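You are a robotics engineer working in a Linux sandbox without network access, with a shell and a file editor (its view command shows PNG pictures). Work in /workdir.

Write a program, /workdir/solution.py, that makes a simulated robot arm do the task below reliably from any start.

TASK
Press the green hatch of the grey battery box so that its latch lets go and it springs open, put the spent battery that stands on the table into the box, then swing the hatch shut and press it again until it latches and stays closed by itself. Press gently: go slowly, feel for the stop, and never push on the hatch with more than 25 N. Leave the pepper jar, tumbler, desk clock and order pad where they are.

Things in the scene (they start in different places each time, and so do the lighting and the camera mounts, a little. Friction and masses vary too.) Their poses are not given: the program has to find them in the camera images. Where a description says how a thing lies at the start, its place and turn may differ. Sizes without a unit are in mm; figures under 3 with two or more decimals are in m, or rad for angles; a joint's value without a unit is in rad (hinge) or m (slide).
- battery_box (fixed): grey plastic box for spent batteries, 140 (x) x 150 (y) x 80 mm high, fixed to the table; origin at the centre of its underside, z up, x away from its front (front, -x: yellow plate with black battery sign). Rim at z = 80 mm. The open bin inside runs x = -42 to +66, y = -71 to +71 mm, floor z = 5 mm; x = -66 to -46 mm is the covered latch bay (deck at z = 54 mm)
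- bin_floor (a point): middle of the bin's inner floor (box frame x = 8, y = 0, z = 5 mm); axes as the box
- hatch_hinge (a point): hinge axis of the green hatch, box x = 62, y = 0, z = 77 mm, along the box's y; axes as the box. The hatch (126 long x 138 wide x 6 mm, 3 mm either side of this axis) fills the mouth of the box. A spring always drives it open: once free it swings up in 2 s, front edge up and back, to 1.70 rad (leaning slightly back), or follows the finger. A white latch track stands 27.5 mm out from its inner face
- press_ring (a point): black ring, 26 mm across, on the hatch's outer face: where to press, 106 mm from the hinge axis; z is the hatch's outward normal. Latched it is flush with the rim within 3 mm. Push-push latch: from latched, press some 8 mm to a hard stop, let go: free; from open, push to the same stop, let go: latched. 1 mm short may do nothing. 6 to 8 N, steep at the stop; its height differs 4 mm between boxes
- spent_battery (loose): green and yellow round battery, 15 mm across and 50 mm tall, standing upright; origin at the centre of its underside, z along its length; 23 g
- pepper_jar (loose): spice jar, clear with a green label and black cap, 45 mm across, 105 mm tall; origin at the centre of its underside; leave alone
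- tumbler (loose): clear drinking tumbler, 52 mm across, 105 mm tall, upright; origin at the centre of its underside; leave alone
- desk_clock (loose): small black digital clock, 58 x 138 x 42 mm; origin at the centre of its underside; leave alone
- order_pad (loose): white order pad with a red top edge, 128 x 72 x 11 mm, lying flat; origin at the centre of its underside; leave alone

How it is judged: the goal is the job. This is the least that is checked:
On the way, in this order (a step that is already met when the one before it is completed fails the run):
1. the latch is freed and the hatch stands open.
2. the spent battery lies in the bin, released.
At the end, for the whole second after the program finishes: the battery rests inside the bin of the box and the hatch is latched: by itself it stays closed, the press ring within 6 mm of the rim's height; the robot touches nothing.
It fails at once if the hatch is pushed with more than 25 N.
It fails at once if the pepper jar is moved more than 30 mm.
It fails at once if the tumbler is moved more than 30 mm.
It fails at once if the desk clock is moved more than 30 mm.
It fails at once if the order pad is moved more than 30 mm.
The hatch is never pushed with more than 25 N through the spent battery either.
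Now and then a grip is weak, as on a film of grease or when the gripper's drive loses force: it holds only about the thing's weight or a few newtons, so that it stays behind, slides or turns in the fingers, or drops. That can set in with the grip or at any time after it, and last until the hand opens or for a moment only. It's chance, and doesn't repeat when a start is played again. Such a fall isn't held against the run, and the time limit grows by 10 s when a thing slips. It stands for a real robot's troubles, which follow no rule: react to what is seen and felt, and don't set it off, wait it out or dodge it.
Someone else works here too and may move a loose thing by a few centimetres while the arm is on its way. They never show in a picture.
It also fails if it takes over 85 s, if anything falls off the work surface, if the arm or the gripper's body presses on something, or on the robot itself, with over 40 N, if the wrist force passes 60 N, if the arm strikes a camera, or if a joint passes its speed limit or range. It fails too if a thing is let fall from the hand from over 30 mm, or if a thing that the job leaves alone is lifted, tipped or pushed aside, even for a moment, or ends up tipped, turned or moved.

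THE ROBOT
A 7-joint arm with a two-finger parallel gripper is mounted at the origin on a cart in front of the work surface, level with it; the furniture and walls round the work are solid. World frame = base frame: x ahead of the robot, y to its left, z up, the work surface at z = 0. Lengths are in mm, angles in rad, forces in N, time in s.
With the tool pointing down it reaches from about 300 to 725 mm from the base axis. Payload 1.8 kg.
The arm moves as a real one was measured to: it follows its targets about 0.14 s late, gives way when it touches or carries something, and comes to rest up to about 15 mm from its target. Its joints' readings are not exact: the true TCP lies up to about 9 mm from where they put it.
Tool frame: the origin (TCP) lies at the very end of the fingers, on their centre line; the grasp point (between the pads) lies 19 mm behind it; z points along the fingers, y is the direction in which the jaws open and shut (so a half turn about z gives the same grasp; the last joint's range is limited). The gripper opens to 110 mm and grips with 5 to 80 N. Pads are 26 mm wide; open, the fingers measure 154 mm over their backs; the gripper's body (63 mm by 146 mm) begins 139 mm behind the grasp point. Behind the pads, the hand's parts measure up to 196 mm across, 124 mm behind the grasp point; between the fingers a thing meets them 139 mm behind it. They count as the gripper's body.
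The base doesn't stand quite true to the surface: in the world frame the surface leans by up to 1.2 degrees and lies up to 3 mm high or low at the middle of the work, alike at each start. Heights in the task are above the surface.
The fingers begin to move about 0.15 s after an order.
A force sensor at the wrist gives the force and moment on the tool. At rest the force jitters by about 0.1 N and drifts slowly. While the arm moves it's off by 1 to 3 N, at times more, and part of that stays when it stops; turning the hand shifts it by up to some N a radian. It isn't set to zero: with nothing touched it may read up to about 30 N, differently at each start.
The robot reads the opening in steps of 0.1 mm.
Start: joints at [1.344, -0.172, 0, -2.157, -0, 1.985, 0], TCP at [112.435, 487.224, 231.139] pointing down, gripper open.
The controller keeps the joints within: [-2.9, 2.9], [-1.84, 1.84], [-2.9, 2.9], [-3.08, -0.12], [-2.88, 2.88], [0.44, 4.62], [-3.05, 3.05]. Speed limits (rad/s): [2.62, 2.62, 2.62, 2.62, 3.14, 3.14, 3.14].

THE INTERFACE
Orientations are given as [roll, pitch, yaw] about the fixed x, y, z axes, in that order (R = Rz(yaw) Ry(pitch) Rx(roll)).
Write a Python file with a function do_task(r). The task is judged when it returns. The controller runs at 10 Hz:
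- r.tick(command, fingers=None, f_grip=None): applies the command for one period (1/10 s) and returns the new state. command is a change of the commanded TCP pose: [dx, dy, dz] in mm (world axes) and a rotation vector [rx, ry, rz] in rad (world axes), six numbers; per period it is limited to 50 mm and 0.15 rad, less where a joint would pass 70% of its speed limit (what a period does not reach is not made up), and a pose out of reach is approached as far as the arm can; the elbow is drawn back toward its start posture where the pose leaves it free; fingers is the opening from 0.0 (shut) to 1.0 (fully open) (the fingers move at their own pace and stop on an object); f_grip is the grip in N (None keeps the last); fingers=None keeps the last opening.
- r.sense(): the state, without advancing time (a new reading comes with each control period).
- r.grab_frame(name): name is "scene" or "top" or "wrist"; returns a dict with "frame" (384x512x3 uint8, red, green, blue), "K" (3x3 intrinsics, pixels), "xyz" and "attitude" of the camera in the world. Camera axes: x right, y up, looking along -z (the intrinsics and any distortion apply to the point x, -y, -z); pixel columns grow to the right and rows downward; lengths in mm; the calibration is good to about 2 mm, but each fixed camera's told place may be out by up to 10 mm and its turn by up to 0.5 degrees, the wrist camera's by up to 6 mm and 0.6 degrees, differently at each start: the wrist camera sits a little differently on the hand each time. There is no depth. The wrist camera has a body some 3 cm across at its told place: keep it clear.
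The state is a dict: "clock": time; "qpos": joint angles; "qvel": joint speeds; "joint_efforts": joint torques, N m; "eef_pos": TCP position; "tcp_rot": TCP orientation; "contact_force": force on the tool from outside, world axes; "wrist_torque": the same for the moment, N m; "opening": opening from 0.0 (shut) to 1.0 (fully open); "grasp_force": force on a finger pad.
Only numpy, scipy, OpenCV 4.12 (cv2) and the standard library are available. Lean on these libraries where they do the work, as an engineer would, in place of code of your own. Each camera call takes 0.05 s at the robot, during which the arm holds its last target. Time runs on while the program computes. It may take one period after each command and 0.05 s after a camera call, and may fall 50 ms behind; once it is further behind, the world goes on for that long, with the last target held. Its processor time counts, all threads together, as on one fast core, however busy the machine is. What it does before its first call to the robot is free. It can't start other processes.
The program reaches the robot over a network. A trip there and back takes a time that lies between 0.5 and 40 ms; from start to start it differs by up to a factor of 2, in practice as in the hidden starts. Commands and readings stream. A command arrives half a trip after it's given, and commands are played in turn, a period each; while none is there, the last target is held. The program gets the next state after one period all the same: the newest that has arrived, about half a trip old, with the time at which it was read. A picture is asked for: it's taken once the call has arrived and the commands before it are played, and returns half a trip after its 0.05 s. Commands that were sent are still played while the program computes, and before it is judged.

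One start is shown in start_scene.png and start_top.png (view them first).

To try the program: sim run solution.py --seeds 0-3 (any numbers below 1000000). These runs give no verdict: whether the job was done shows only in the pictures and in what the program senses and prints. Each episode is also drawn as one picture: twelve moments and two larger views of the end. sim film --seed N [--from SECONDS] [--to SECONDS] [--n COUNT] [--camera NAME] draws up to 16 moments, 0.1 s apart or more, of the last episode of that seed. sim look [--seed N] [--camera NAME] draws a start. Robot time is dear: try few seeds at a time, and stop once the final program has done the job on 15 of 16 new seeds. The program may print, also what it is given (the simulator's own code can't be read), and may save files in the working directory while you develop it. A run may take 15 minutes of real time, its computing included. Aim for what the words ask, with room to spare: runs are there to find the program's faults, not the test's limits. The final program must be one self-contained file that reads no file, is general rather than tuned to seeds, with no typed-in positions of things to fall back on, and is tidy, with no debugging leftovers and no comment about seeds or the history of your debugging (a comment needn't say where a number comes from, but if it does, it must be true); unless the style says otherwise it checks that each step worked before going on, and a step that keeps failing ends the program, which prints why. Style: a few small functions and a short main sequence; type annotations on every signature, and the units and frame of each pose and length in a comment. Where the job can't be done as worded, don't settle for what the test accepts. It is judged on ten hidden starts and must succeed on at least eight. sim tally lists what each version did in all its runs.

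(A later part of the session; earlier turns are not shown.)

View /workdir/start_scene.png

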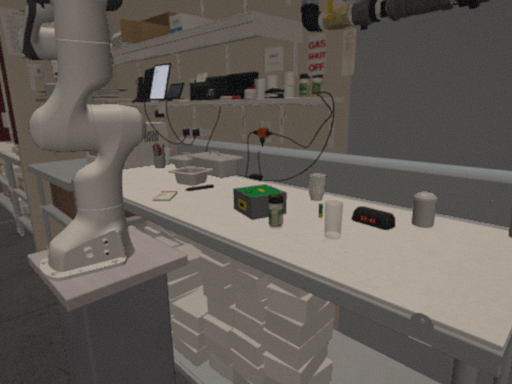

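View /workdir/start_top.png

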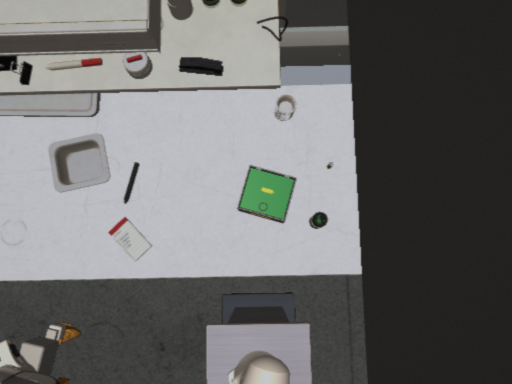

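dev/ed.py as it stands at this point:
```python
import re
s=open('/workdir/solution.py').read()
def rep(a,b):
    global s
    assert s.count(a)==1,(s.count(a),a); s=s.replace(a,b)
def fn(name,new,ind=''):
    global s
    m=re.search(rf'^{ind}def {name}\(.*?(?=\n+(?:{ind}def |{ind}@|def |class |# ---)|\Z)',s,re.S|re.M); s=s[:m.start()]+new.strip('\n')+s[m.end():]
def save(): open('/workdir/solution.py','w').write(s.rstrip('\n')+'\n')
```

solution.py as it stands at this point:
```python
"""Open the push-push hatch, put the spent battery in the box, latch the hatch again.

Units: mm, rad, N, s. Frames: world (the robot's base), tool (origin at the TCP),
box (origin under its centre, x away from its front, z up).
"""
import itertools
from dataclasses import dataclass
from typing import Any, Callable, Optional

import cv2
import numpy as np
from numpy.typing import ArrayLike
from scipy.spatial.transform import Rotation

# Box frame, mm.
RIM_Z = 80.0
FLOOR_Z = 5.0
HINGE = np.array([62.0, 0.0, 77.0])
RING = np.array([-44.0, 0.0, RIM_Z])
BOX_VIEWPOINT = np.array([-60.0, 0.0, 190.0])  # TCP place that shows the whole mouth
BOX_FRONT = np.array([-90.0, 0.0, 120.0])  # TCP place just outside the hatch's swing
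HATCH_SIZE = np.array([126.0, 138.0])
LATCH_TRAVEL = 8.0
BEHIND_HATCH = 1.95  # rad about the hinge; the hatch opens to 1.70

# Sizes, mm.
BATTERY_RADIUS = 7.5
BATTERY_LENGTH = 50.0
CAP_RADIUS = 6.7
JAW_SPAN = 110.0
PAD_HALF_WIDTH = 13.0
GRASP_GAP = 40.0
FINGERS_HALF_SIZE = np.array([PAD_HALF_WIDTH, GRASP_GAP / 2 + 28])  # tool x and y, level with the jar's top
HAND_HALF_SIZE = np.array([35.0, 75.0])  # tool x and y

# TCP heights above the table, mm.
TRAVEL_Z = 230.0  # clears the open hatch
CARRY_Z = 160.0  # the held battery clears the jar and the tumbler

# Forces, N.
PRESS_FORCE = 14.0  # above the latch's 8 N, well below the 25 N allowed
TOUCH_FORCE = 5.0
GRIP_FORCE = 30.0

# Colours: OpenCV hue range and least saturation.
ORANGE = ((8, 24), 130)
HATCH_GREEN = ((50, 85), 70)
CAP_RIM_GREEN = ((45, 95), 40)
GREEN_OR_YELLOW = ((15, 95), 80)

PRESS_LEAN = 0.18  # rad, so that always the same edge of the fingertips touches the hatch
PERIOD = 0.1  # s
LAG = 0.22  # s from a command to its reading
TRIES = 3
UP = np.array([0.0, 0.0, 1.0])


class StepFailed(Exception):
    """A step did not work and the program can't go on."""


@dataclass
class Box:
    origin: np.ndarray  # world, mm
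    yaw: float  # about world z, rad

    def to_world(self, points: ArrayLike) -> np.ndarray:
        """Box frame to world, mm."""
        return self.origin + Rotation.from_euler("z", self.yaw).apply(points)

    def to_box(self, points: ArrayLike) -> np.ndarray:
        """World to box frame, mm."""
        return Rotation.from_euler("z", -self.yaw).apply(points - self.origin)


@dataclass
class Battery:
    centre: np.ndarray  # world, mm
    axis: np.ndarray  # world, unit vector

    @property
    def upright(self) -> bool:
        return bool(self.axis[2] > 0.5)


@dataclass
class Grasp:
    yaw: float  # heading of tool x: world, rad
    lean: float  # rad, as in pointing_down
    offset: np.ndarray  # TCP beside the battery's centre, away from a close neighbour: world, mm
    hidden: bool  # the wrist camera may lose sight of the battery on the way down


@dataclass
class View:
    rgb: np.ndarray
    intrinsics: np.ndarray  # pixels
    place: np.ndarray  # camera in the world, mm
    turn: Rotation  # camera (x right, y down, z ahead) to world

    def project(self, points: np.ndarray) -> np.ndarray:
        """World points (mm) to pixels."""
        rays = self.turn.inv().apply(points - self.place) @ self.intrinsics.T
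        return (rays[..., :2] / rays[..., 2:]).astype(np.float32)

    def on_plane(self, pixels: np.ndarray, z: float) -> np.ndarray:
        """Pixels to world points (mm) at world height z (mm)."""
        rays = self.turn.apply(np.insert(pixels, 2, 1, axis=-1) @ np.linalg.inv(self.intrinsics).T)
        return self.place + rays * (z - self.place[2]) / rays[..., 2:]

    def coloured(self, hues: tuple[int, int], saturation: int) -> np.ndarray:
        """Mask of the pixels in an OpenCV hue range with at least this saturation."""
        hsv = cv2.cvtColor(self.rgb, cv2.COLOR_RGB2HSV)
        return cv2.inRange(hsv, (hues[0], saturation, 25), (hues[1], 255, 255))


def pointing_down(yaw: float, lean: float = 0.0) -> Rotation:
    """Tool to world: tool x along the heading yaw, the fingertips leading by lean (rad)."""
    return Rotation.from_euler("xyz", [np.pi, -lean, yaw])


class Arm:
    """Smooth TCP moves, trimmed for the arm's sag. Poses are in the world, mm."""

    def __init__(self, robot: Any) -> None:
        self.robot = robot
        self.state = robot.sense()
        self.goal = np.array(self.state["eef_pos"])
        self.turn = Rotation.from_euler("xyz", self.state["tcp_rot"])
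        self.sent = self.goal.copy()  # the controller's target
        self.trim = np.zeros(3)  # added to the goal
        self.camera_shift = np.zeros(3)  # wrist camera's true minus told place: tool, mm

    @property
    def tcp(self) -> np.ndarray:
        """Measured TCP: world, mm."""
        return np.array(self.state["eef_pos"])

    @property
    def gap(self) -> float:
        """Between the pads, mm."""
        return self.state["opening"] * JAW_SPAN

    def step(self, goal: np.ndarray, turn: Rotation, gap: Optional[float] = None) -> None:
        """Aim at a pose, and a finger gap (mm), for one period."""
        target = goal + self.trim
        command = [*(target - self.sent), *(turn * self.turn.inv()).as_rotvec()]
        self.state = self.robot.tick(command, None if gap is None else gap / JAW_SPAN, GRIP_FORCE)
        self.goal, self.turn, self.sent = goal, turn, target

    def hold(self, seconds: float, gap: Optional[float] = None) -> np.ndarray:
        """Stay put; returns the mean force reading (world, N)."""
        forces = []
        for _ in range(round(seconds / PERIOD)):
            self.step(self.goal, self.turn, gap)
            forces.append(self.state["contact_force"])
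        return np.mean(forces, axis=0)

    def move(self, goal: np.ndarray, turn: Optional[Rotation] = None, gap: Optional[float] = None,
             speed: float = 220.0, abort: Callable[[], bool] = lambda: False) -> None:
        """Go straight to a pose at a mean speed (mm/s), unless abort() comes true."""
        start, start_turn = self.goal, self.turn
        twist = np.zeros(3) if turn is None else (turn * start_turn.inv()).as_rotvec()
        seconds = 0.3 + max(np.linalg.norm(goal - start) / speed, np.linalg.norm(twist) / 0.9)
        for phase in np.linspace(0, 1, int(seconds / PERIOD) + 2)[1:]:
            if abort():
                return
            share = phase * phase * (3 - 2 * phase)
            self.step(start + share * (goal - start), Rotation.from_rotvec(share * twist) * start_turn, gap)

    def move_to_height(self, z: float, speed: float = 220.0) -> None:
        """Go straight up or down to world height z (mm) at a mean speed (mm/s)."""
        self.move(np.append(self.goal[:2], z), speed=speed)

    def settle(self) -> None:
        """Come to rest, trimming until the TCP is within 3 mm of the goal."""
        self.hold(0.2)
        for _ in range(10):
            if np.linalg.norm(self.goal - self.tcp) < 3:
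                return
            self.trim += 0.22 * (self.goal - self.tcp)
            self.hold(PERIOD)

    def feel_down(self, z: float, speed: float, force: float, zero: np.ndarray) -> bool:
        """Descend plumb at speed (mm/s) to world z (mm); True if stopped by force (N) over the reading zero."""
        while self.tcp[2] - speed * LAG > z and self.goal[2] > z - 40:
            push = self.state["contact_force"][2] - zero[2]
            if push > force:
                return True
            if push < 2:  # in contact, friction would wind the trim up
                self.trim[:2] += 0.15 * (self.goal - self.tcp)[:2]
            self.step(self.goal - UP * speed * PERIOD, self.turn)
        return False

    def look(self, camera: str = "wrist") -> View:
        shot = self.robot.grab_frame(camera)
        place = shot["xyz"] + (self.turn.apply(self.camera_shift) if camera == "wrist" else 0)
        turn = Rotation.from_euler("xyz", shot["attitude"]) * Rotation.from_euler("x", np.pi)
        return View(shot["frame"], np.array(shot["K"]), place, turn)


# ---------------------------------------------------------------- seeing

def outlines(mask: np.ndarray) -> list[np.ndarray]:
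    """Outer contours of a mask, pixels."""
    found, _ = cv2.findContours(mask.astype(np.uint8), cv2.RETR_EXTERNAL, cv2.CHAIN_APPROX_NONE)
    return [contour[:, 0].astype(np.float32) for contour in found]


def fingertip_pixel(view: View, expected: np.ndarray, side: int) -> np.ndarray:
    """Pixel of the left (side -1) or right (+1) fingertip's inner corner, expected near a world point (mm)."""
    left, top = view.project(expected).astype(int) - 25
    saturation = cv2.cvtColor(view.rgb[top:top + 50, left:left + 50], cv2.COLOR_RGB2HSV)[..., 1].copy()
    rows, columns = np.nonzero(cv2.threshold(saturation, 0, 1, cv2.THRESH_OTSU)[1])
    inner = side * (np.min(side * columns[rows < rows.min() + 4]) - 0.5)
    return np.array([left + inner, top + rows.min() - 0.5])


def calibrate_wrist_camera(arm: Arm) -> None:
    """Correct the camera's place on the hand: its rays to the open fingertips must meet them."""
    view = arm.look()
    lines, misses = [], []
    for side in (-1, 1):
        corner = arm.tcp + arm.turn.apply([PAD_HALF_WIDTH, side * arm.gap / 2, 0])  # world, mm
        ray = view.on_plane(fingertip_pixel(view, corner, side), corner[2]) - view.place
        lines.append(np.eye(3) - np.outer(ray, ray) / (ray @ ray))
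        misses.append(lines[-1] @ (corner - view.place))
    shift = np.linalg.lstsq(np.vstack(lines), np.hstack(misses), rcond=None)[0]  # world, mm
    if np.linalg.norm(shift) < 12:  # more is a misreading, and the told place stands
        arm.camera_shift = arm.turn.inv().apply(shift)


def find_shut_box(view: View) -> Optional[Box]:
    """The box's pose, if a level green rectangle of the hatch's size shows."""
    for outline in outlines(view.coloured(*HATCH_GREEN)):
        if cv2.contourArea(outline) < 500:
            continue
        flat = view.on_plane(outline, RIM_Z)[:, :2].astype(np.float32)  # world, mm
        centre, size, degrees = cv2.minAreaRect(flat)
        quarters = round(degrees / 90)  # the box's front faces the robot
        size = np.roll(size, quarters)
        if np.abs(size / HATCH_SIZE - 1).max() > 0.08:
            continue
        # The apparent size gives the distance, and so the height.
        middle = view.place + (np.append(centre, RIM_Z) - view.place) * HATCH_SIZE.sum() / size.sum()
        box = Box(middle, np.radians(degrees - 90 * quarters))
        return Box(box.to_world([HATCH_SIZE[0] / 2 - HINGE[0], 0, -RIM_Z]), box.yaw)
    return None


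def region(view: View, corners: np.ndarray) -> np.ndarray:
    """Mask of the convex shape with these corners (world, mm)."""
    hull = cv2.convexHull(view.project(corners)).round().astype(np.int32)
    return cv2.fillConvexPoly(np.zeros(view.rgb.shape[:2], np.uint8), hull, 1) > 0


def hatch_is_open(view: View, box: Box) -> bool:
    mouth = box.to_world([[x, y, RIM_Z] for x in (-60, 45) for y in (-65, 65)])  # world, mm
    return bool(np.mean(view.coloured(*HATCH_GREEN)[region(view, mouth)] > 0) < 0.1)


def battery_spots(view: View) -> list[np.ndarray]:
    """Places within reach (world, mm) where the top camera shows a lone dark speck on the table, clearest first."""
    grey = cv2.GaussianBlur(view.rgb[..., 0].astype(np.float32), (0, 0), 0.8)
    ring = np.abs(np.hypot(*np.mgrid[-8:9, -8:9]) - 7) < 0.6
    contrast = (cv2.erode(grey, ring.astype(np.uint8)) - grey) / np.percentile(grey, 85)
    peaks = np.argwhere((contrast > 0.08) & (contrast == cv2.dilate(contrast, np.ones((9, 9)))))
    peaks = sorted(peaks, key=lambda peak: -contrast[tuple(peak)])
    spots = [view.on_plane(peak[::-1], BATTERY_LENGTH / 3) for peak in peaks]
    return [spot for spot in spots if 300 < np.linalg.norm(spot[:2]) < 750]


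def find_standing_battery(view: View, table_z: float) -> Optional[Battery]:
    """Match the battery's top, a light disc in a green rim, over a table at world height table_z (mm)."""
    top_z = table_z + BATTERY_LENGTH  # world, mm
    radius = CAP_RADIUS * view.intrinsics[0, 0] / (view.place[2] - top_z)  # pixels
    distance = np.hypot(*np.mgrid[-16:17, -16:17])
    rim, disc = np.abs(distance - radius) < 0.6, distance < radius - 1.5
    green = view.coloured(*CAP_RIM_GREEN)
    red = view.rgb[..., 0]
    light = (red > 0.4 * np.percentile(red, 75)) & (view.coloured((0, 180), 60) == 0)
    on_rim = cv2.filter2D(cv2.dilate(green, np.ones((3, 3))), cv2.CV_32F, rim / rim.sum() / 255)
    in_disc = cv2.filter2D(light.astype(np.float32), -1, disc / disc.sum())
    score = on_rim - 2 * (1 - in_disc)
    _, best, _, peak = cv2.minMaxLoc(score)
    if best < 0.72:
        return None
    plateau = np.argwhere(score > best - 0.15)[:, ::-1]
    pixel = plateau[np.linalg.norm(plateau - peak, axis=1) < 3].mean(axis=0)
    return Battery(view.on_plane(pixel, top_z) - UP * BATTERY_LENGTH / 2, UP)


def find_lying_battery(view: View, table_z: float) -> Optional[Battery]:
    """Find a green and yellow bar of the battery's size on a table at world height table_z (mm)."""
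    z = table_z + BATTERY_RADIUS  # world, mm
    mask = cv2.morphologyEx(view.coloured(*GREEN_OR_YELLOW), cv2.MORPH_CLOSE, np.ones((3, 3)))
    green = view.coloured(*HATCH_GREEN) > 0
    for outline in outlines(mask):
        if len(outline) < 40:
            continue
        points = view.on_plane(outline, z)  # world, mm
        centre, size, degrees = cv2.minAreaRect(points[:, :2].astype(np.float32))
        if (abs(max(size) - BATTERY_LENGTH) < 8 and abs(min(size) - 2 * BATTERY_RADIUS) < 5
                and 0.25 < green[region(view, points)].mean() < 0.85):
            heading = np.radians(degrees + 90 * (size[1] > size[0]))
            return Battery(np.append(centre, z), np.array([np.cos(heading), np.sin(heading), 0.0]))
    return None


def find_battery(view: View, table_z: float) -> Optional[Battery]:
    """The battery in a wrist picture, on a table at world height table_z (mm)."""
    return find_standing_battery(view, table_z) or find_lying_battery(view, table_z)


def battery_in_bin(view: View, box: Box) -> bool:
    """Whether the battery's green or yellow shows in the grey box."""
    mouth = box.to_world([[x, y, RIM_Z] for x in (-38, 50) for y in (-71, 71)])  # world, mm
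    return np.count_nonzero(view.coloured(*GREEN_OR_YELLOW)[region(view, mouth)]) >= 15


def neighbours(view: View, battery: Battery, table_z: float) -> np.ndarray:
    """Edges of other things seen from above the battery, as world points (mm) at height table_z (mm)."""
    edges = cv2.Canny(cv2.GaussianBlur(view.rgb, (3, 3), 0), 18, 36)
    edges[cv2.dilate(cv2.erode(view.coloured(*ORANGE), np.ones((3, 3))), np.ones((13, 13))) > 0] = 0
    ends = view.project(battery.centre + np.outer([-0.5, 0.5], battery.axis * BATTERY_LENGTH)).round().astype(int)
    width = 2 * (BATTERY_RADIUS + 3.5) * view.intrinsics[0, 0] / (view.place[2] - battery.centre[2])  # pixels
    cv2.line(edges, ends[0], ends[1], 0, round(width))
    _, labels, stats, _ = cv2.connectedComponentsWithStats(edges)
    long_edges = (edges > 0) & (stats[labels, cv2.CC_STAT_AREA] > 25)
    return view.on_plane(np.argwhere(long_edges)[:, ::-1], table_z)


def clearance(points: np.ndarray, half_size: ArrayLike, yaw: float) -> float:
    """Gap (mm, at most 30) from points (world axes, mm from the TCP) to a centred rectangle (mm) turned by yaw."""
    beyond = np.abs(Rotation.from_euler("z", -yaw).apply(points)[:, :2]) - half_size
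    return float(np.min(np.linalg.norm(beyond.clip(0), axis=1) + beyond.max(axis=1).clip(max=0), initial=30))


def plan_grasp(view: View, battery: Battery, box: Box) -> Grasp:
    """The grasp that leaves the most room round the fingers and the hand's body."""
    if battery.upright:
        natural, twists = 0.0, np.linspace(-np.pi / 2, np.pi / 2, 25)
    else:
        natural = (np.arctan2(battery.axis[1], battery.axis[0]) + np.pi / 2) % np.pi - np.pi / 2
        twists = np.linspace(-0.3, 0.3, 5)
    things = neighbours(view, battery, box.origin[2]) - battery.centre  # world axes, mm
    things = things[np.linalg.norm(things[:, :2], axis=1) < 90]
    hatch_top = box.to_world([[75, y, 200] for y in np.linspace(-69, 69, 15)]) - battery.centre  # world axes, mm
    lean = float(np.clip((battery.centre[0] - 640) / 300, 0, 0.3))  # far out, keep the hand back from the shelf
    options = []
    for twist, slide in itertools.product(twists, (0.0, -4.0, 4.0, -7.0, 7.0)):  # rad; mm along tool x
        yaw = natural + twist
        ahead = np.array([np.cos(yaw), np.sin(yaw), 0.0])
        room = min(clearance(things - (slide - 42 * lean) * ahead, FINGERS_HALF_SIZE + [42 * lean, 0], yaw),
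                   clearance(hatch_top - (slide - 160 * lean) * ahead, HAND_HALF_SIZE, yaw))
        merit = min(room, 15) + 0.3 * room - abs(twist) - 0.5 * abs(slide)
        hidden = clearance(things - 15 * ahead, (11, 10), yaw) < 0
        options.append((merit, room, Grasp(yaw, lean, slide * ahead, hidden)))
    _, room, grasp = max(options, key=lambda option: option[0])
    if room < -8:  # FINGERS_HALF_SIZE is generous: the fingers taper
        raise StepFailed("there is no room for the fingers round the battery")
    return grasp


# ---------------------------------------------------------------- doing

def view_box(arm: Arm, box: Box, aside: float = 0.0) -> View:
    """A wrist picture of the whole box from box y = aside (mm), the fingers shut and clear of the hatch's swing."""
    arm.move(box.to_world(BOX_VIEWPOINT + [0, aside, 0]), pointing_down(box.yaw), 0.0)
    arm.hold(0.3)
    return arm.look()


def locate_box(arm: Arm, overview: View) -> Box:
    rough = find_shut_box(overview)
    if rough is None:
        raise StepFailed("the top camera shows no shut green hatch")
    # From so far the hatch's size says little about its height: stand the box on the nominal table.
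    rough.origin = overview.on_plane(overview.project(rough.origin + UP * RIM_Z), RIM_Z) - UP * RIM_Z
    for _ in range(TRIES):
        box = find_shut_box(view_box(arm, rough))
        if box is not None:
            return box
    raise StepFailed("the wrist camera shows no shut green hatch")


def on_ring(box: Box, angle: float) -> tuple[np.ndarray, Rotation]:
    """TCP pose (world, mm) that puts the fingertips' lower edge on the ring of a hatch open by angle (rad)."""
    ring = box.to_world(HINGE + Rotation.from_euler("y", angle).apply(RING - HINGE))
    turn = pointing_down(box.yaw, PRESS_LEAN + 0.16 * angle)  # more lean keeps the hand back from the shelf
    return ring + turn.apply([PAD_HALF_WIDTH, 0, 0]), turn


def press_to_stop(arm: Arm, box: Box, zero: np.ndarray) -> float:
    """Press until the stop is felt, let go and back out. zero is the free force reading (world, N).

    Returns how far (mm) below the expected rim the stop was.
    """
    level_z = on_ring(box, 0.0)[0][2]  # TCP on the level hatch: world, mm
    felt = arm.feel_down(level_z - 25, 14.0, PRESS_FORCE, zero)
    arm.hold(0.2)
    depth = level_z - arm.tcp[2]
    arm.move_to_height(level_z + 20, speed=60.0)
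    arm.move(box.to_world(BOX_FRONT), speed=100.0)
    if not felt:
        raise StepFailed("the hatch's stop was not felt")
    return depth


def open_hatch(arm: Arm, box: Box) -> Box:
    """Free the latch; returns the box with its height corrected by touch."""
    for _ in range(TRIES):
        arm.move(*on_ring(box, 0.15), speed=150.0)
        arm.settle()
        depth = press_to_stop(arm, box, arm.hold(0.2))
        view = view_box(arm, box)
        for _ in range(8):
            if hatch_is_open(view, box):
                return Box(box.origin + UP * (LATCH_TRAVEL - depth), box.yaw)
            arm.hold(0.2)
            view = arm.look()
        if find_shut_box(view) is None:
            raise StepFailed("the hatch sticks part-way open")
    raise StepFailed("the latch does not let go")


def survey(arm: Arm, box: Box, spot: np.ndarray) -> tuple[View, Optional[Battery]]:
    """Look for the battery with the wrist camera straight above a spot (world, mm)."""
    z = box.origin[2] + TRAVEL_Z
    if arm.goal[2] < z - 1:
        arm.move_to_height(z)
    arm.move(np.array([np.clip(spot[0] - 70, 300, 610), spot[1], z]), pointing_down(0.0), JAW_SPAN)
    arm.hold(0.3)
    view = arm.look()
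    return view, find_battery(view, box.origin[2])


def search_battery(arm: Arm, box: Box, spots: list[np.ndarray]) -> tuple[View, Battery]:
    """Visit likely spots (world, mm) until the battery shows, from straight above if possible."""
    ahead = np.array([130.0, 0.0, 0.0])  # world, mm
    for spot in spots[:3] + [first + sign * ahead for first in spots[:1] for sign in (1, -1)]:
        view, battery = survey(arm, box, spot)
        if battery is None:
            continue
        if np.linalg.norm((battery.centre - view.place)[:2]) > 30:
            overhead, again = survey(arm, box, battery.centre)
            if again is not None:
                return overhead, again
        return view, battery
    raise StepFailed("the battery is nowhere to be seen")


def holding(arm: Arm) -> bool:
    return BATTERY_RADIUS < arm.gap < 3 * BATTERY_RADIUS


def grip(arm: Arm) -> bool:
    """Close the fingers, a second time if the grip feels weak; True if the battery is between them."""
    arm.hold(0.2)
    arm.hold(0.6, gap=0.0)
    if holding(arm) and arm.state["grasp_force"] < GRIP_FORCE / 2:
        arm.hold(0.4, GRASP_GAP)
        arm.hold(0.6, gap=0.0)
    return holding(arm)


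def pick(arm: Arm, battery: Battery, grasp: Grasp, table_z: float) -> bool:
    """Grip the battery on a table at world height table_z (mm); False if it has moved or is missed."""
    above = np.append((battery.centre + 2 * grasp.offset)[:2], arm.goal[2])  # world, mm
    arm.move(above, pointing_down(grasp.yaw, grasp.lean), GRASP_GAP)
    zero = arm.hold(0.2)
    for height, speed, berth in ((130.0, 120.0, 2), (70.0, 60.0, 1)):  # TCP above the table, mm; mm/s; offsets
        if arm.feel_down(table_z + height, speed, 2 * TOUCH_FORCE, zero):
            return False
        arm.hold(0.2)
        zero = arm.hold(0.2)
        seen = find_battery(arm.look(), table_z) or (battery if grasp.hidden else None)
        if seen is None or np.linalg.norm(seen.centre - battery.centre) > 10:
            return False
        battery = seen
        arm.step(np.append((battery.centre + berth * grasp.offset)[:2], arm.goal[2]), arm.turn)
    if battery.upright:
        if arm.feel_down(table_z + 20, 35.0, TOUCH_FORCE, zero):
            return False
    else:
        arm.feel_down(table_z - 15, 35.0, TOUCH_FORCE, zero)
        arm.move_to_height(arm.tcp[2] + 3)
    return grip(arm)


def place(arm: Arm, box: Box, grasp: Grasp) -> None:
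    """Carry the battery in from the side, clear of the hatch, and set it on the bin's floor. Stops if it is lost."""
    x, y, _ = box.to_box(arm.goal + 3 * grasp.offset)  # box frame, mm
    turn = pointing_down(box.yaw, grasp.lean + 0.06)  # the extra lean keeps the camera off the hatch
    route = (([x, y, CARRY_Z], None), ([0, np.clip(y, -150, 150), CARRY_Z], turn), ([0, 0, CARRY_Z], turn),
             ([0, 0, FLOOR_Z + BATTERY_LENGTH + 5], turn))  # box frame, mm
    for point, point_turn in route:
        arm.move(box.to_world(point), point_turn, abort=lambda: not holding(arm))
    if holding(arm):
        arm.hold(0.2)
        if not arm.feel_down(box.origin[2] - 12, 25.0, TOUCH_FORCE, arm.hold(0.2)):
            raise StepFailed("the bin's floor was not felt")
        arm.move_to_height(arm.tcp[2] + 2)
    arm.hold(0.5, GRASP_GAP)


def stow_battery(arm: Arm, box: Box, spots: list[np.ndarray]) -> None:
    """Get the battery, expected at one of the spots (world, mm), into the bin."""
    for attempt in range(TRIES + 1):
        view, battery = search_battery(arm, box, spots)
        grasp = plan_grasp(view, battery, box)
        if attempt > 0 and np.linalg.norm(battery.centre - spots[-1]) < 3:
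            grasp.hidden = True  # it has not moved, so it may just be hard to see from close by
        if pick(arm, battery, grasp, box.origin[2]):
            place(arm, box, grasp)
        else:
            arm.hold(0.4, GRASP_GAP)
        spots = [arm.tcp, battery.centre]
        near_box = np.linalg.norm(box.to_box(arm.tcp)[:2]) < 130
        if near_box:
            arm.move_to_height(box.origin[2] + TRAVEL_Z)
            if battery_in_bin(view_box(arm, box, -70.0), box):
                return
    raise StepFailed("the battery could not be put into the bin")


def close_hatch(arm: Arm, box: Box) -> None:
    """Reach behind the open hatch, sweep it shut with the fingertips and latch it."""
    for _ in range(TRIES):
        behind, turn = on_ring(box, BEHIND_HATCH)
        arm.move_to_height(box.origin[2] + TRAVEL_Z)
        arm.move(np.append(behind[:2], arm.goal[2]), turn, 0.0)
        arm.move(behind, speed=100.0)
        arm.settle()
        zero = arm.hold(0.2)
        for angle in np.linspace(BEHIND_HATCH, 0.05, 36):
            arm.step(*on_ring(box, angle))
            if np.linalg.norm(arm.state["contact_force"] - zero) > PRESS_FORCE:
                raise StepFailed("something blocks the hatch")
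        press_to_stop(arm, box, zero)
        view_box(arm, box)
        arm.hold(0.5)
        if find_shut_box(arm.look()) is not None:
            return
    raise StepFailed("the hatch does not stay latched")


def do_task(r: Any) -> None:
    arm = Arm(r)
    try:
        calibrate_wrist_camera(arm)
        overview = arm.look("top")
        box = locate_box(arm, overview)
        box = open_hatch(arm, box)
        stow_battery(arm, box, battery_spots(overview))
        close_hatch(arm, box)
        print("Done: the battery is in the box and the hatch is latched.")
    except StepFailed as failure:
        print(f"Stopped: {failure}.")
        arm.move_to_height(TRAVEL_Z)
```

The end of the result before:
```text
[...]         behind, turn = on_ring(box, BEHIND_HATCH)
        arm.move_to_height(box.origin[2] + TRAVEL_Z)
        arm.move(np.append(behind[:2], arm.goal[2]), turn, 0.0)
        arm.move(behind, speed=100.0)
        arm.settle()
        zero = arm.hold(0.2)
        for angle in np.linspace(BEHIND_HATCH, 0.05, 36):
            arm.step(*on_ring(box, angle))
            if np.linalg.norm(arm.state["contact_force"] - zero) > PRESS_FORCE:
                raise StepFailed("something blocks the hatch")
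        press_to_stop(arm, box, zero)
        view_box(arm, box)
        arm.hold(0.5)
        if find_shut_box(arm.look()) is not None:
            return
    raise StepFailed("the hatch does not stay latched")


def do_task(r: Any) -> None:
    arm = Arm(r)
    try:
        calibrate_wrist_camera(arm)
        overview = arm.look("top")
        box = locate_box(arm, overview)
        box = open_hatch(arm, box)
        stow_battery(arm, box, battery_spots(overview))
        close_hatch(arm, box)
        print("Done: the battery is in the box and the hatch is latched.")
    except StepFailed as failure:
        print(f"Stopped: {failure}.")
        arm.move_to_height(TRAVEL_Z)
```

```bash
cd /workdir/dev; python3 - <<'E'
from ed import *
rep("if 300 < np.linalg.norm(spot[:2]) < 750]","if spot[0] > 250 and np.linalg.norm(spot[:2]) < 780]")
rep("""    for spot in spots[:3] + [first + sign * ahead for first in spots[:1] for sign in (1, -1)]:
""","""    nearby = [first + sign * ahead for first in spots[:1] for sign in (1, -1)]
    beside_box = [box.origin + [0, y, 0] for y in (-300, 300)]
    for spot in spots[:2] + nearby + beside_box:
""")
rep("CARRY_Z = 160.0","CARRY_Z = 165.0")
rep("""            arm.hold(0.4, GRASP_GAP)
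        spots""","""            arm.hold(0.3, GRASP_GAP)
            arm.move(np.append((arm.goal + 3 * grasp.offset)[:2], box.origin[2] + TRAVEL_Z))
        spots""")
rep("""        if find_shut_box(arm.look()) is not None:
""","""        shut = find_shut_box(arm.look())
        if shut is not None and abs(shut.origin[2] - box.origin[2]) < 8:
""")
rep("""        room = min(clearance(things - (slide""","""        # A lean shifts the fingers (42 mm up, on average) and the body (160 mm up) backwards.
        room = min(clearance(things - (slide""")
rep("""def hatch_is_open(view: View, box: Box) -> bool:
""",'''def hatch_is_open(view: View, box: Box) -> bool:
    """Whether the box's mouth is free of the hatch's green."""
''')
rep("""def locate_box(arm: Arm, overview: View) -> Box:
""",'''def locate_box(arm: Arm, overview: View) -> Box:
    """Find the box roughly in the top camera's overview, then exactly with the wrist camera."""
''')
rep("""def holding(arm: Arm) -> bool:
""",'''def holding(arm: Arm) -> bool:
    """Whether the closed fingers stand about a battery's width apart."""
''')
rep("""-> View:
        shot""",'''-> View:
        """Take a picture; the arm should be at rest."""
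        shot''')
rep("""    for height, speed, berth in ((130.0, 120.0, 2), (70.0, 60.0, 1)):  # TCP above the table, mm; mm/s; offsets
""","""    # Each stage: TCP height above the table (mm), speed (mm/s), multiple of the grasp's offset kept after it.
    for height, speed, berth in ((130.0, 120.0, 2), (70.0, 60.0, 1)):
""")
save()
E
cd ..; sim run solution.py --seeds 100-107
```

```text
seed 100: ran (45.92 s)
  peaks (forces smoothed over 0.04 s; joint_speed as a share of its limit): {'wrist_N': 15.68, 'joint_speed': 0.37}
  printed:
    Done: the battery is in the box and the hatch is latched.
seed 101: ran (47.33 s)
  peaks (forces smoothed over 0.04 s; joint_speed as a share of its limit): {'wrist_N': 16.69, 'joint_speed': 0.34}
  printed:
    Done: the battery is in the box and the hatch is latched.
seed 102: ran (46.43 s)
  peaks (forces smoothed over 0.04 s; joint_speed as a share of its limit): {'wrist_N': 16.34, 'joint_speed': 0.31}; upsets: ['spent_battery was moved 26 mm at 14.2 s']
  printed:
    Done: the battery is in the box and the hatch is latched.
seed 103: ran (46.58 s)
  peaks (forces smoothed over 0.04 s; joint_speed as a share of its limit): {'wrist_N': 16.28, 'joint_speed': 0.36}; upsets: ['spent_battery was moved 18 mm at 4.5 s']
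  printed:
    Done: the battery is in the box and the hatch is latched.
seed 104: ran (46.33 s)
  peaks (forces smoothed over 0.04 s; joint_speed as a share of its limit): {'wrist_N': 16.31, 'joint_speed': 0.32}
  printed:
    Done: the battery is in the box and the hatch is latched.
seed 105: ran (48.83 s)
  peaks (forces smoothed over 0.04 s; joint_speed as a share of its limit): {'wrist_N': 16.63, 'joint_speed': 0.29}; upsets: ['spent_battery was moved 29 mm at 15.2 s']
  printed:
    Done: the battery is in the box and the hatch is latched.
seed 106: ran (43.02 s)
  peaks (forces smoothed over 0.04 s; joint_speed as a share of its limit): {'wrist_N': 16.66, 'joint_speed': 0.32}
  printed:
    Done: the battery is in the box and the hatch is latched.
seed 107: ran (43.83 s)
  peaks (forces smoothed over 0.04 s; joint_speed as a share of its limit): {'wrist_N': 16.7, 'joint_speed': 0.31}
  printed:
    Done: the battery is in the box and the hatch is latched.
seed 100 drawn, picture: /workdir/pics/film_22_100.png
seed 101 drawn, picture: /workdir/pics/film_22_101.png
seed 102 drawn, picture: /workdir/pics/film_22_102.png
seed 103 drawn, picture: /workdir/pics/film_22_103.png
seed 104 drawn, picture: /workdir/pics/film_22_104.png
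seed 105 drawn, picture: /workdir/pics/film_22_105.png
seed 106 drawn, picture: /workdir/pics/film_22_106.png
seed 107 drawn, picture: /workdir/pics/film_22_107.png
8 run
```

```bash
cd /workdir; sim run solution.py --seeds 108-115 | grep -v drawn; sim film --seed 100 --camera top --n 2 --from 0 --to 45.9; python3 -c "
import cv2,glob,numpy as np
im=[cv2.resize(cv2.imread(glob.glob(f'pics/film_*_{s}.png')[-1])[675:],None,fx=.42,fy=.42,interpolation=3) for s in range(100,116)]
cv2.imwrite('dev/m.png',np.vstack([np.hstack(im[i:i+4]) for i in range(0,16,4)]))
print(cv2.imread(glob.glob('pics/part_*_100.png')[0]).shape)"
```

View /workdir/dev/m.png

```text
seed 108: ran (45.43 s)
  peaks (forces smoothed over 0.04 s; joint_speed as a share of its limit): {'wrist_N': 16.47, 'joint_speed': 0.32}; upsets: ['spent_battery was moved 27 mm at 13.8 s']
  printed:
    Done: the battery is in the box and the hatch is latched.
seed 109: ran (47.53 s)
  peaks (forces smoothed over 0.04 s; joint_speed as a share of its limit): {'wrist_N': 16.44, 'joint_speed': 0.33}
  printed:
    Done: the battery is in the box and the hatch is latched.
seed 110: ran (47.03 s)
  peaks (forces smoothed over 0.04 s; joint_speed as a share of its limit): {'wrist_N': 16.98, 'joint_speed': 0.35}
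  printed:
    Done: the battery is in the box and the hatch is latched.
seed 111: ran (45.13 s)
  peaks (forces smoothed over 0.04 s; joint_speed as a share of its limit): {'wrist_N': 17.28, 'joint_speed': 0.31}
  printed:
    Done: the battery is in the box and the hatch is latched.
seed 112: ran (48.93 s)
  peaks (forces smoothed over 0.04 s; joint_speed as a share of its limit): {'wrist_N': 15.68, 'joint_speed': 0.26}
  printed:
    Done: the battery is in the box and the hatch is latched.
seed 113: ran (45.82 s)
  peaks (forces smoothed over 0.04 s; joint_speed as a share of its limit): {'wrist_N': 16.74, 'joint_speed': 0.34}
  printed:
    Done: the battery is in the box and the hatch is latched.
seed 114: ran (49.22 s)
  peaks (forces smoothed over 0.04 s; joint_speed as a share of its limit): {'wrist_N': 16.0, 'joint_speed': 0.35}
  printed:
    Done: the battery is in the box and the hatch is latched.
seed 115: ran (45.82 s)
  peaks (forces smoothed over 0.04 s; joint_speed as a share of its limit): {'wrist_N': 17.94, 'joint_speed': 0.32}
  printed:
    Done: the battery is in the box and the hatch is latched.
8 run
picture: /workdir/pics/part_2_100.png
(450, 1200, 3)
```

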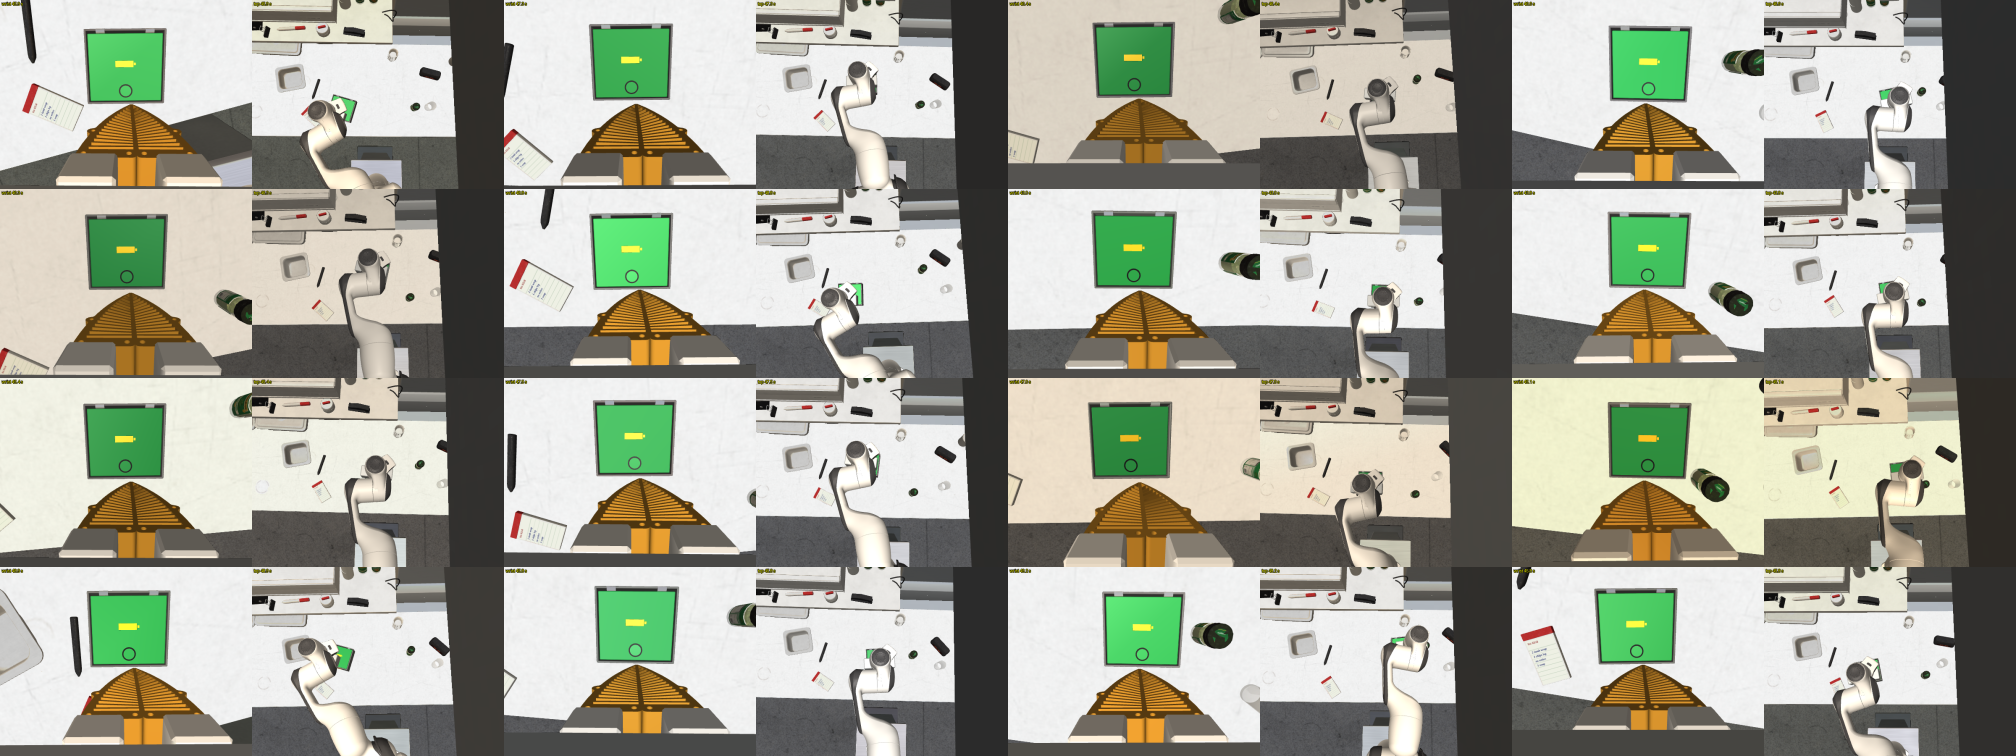

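```bash
cd /workdir; cat > dev/audit.py <<'E'
import subprocess,cv2,numpy as np
T=[45.9,47.3,46.4,46.5,46.3,48.8,43,43.8,45.4,47.5,47,45.1,48.9,45.8,49.2,45.8]
def film(s,c,a,b):
    return cv2.imread(subprocess.run(f'sim film --seed {s} --camera {c} --n 2 --from {a} --to {b}',shell=True,capture_output=True,text=True).stdout.split()[-1])
A=[];B=[]
for s,t in zip(range(100,116),T):
    i=film(s,'scene',0,t); a,b=i[:,:600],i[:,600:]; o=b.copy(); o[cv2.absdiff(a,b).max(2)>14]=(0,0,255); A.append(cv2.resize(o[180:320,150:510],None,fx=1.35,fy=1.35))
    B.append(film(s,'wrist',round(t-15.2,1),t)[20:220,57:543])
for n,I in(('m',A),('m2',B)): cv2.imwrite(f'dev/{n}.png',np.vstack([np.hstack(I[i:i+4]) for i in range(0,16,4)]))
E
python3 dev/audit.py; sim tally
```

View /workdir/dev/m.png

View /workdir/dev/m2.png

```text
version 1, dev/probe.py: 1 runs, on seeds 1; peak wrist force 1 N, highest fall 0 mm, largest shift of a thing to be left alone 0 mm
version 2, dev/t.py: 1 runs, on seeds 1; peak wrist force 1 N, highest fall 0 mm, largest shift of a thing to be left alone 0 mm
version 3, dev/t.py: 1 runs, on seeds 1; peak wrist force 14 N, highest fall 0 mm, largest shift of a thing to be left alone 0 mm
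version 4, dev/t.py: 3 runs, on seeds 18,25,27; peak wrist force 17 N, highest fall 0 mm, largest shift of a thing to be left alone 0 mm
version 5, dev/t.py: 4 runs, on seeds 2,11,18,28; peak wrist force 17 N, highest fall 0 mm, largest shift of a thing to be left alone 0 mm
version 6, dev/t.py: 4 runs, on seeds 2-3,5,28; peak wrist force 17 N, highest fall 109 mm, largest shift of a thing to be left alone 0 mm
version 7, solution.py as it stands: 16 runs, on seeds 100-115; peak wrist force 18 N, highest fall 0 mm, largest shift of a thing to be left alone 0 mm
```

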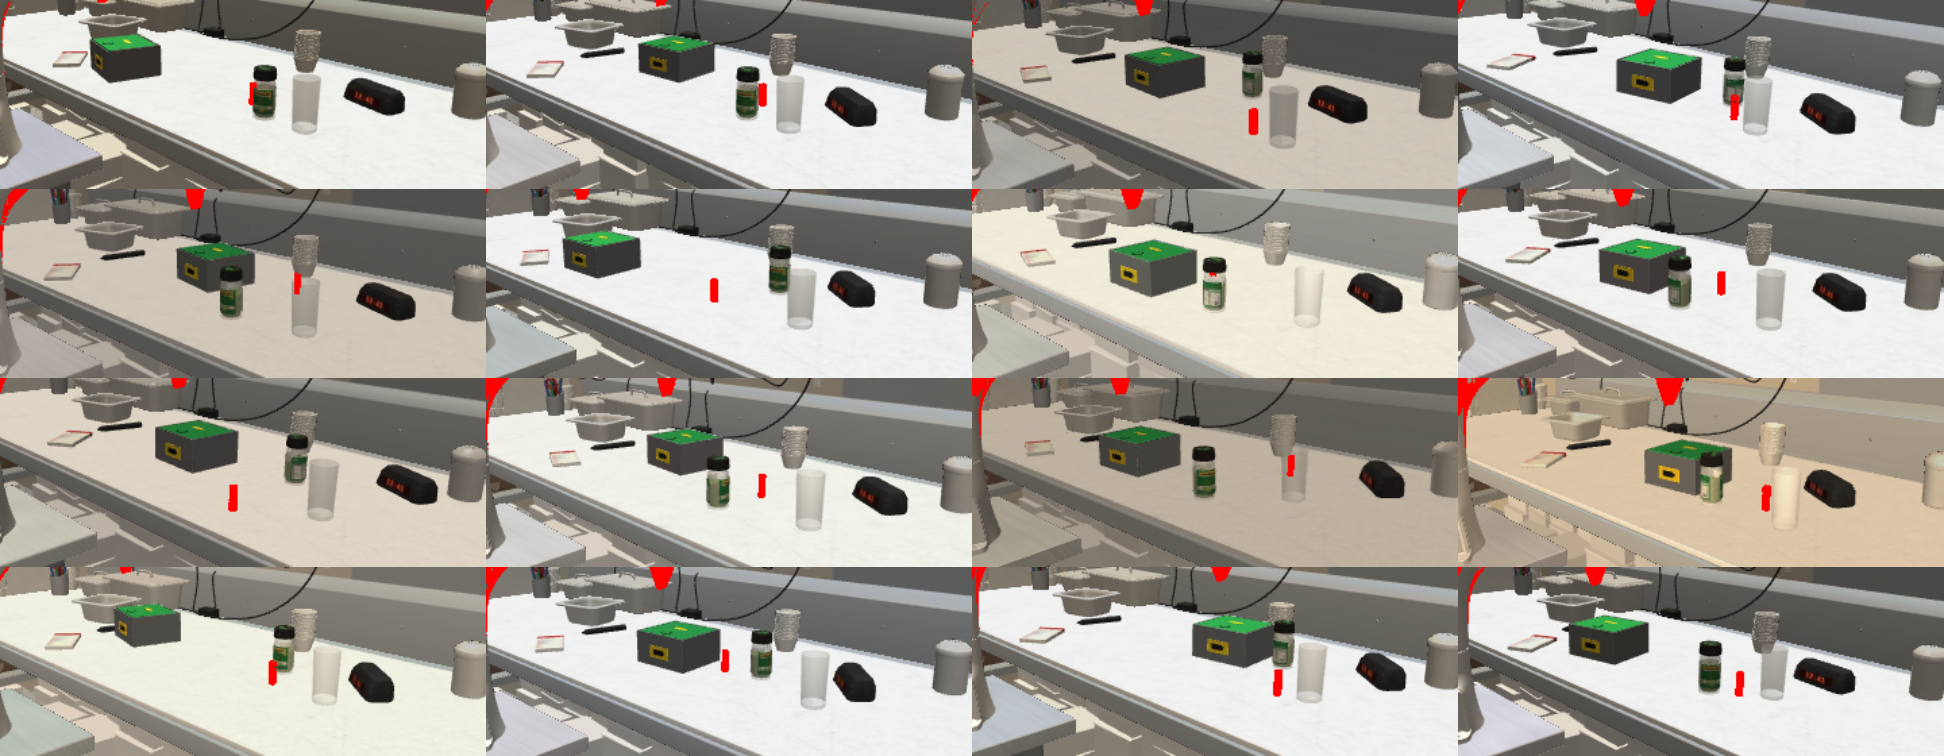

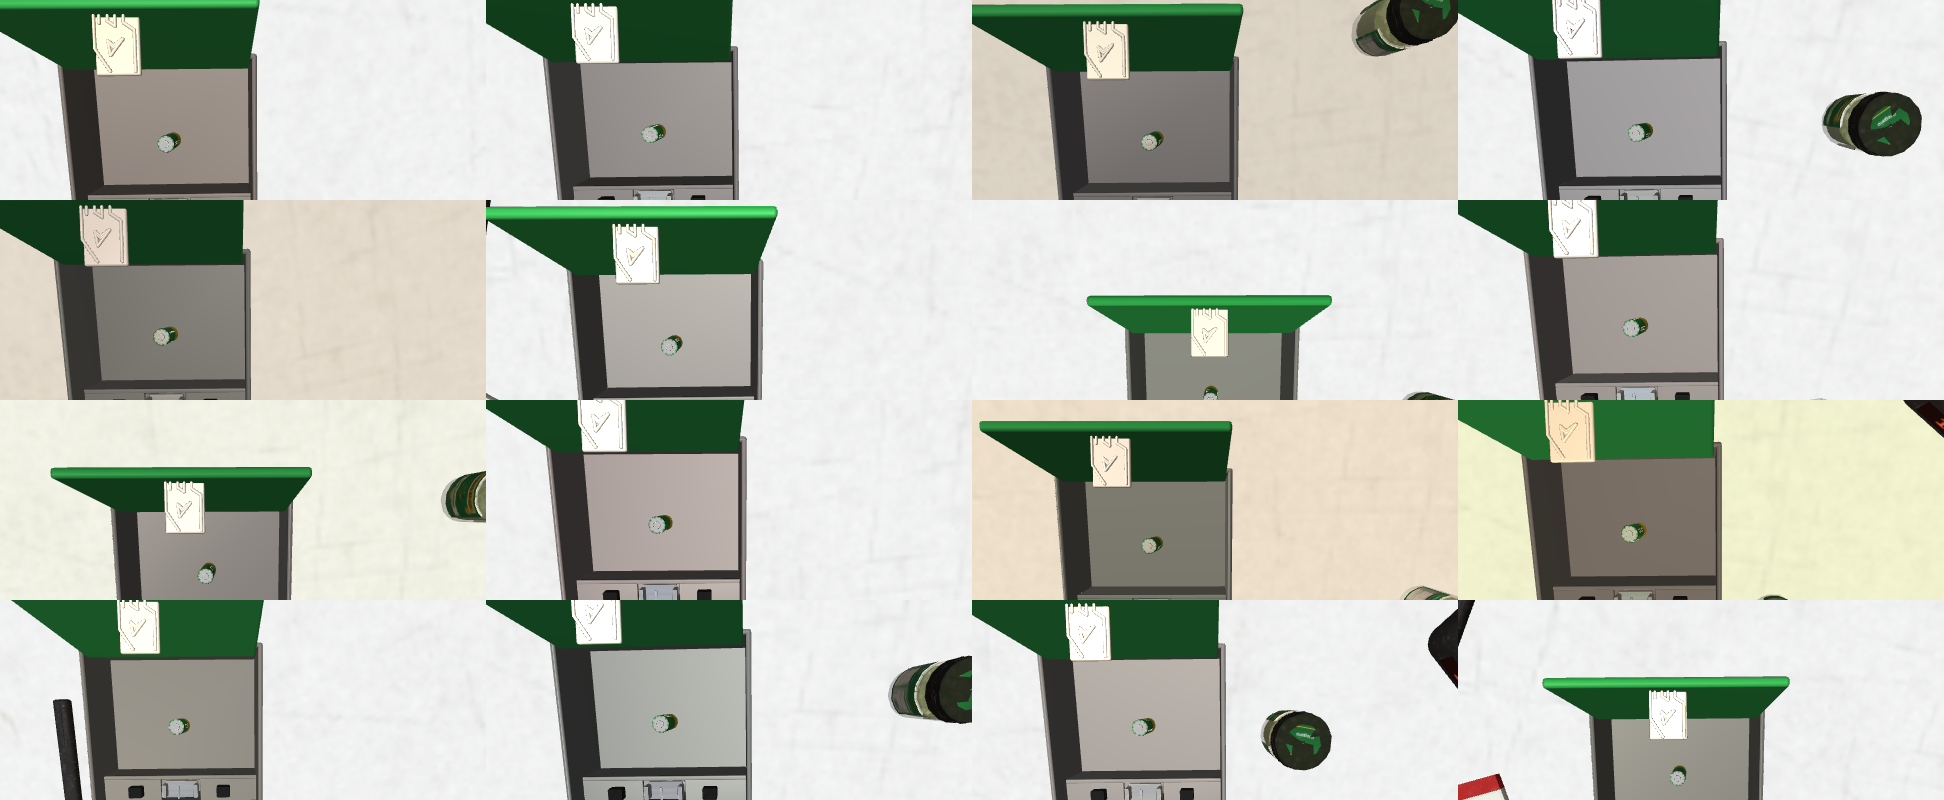

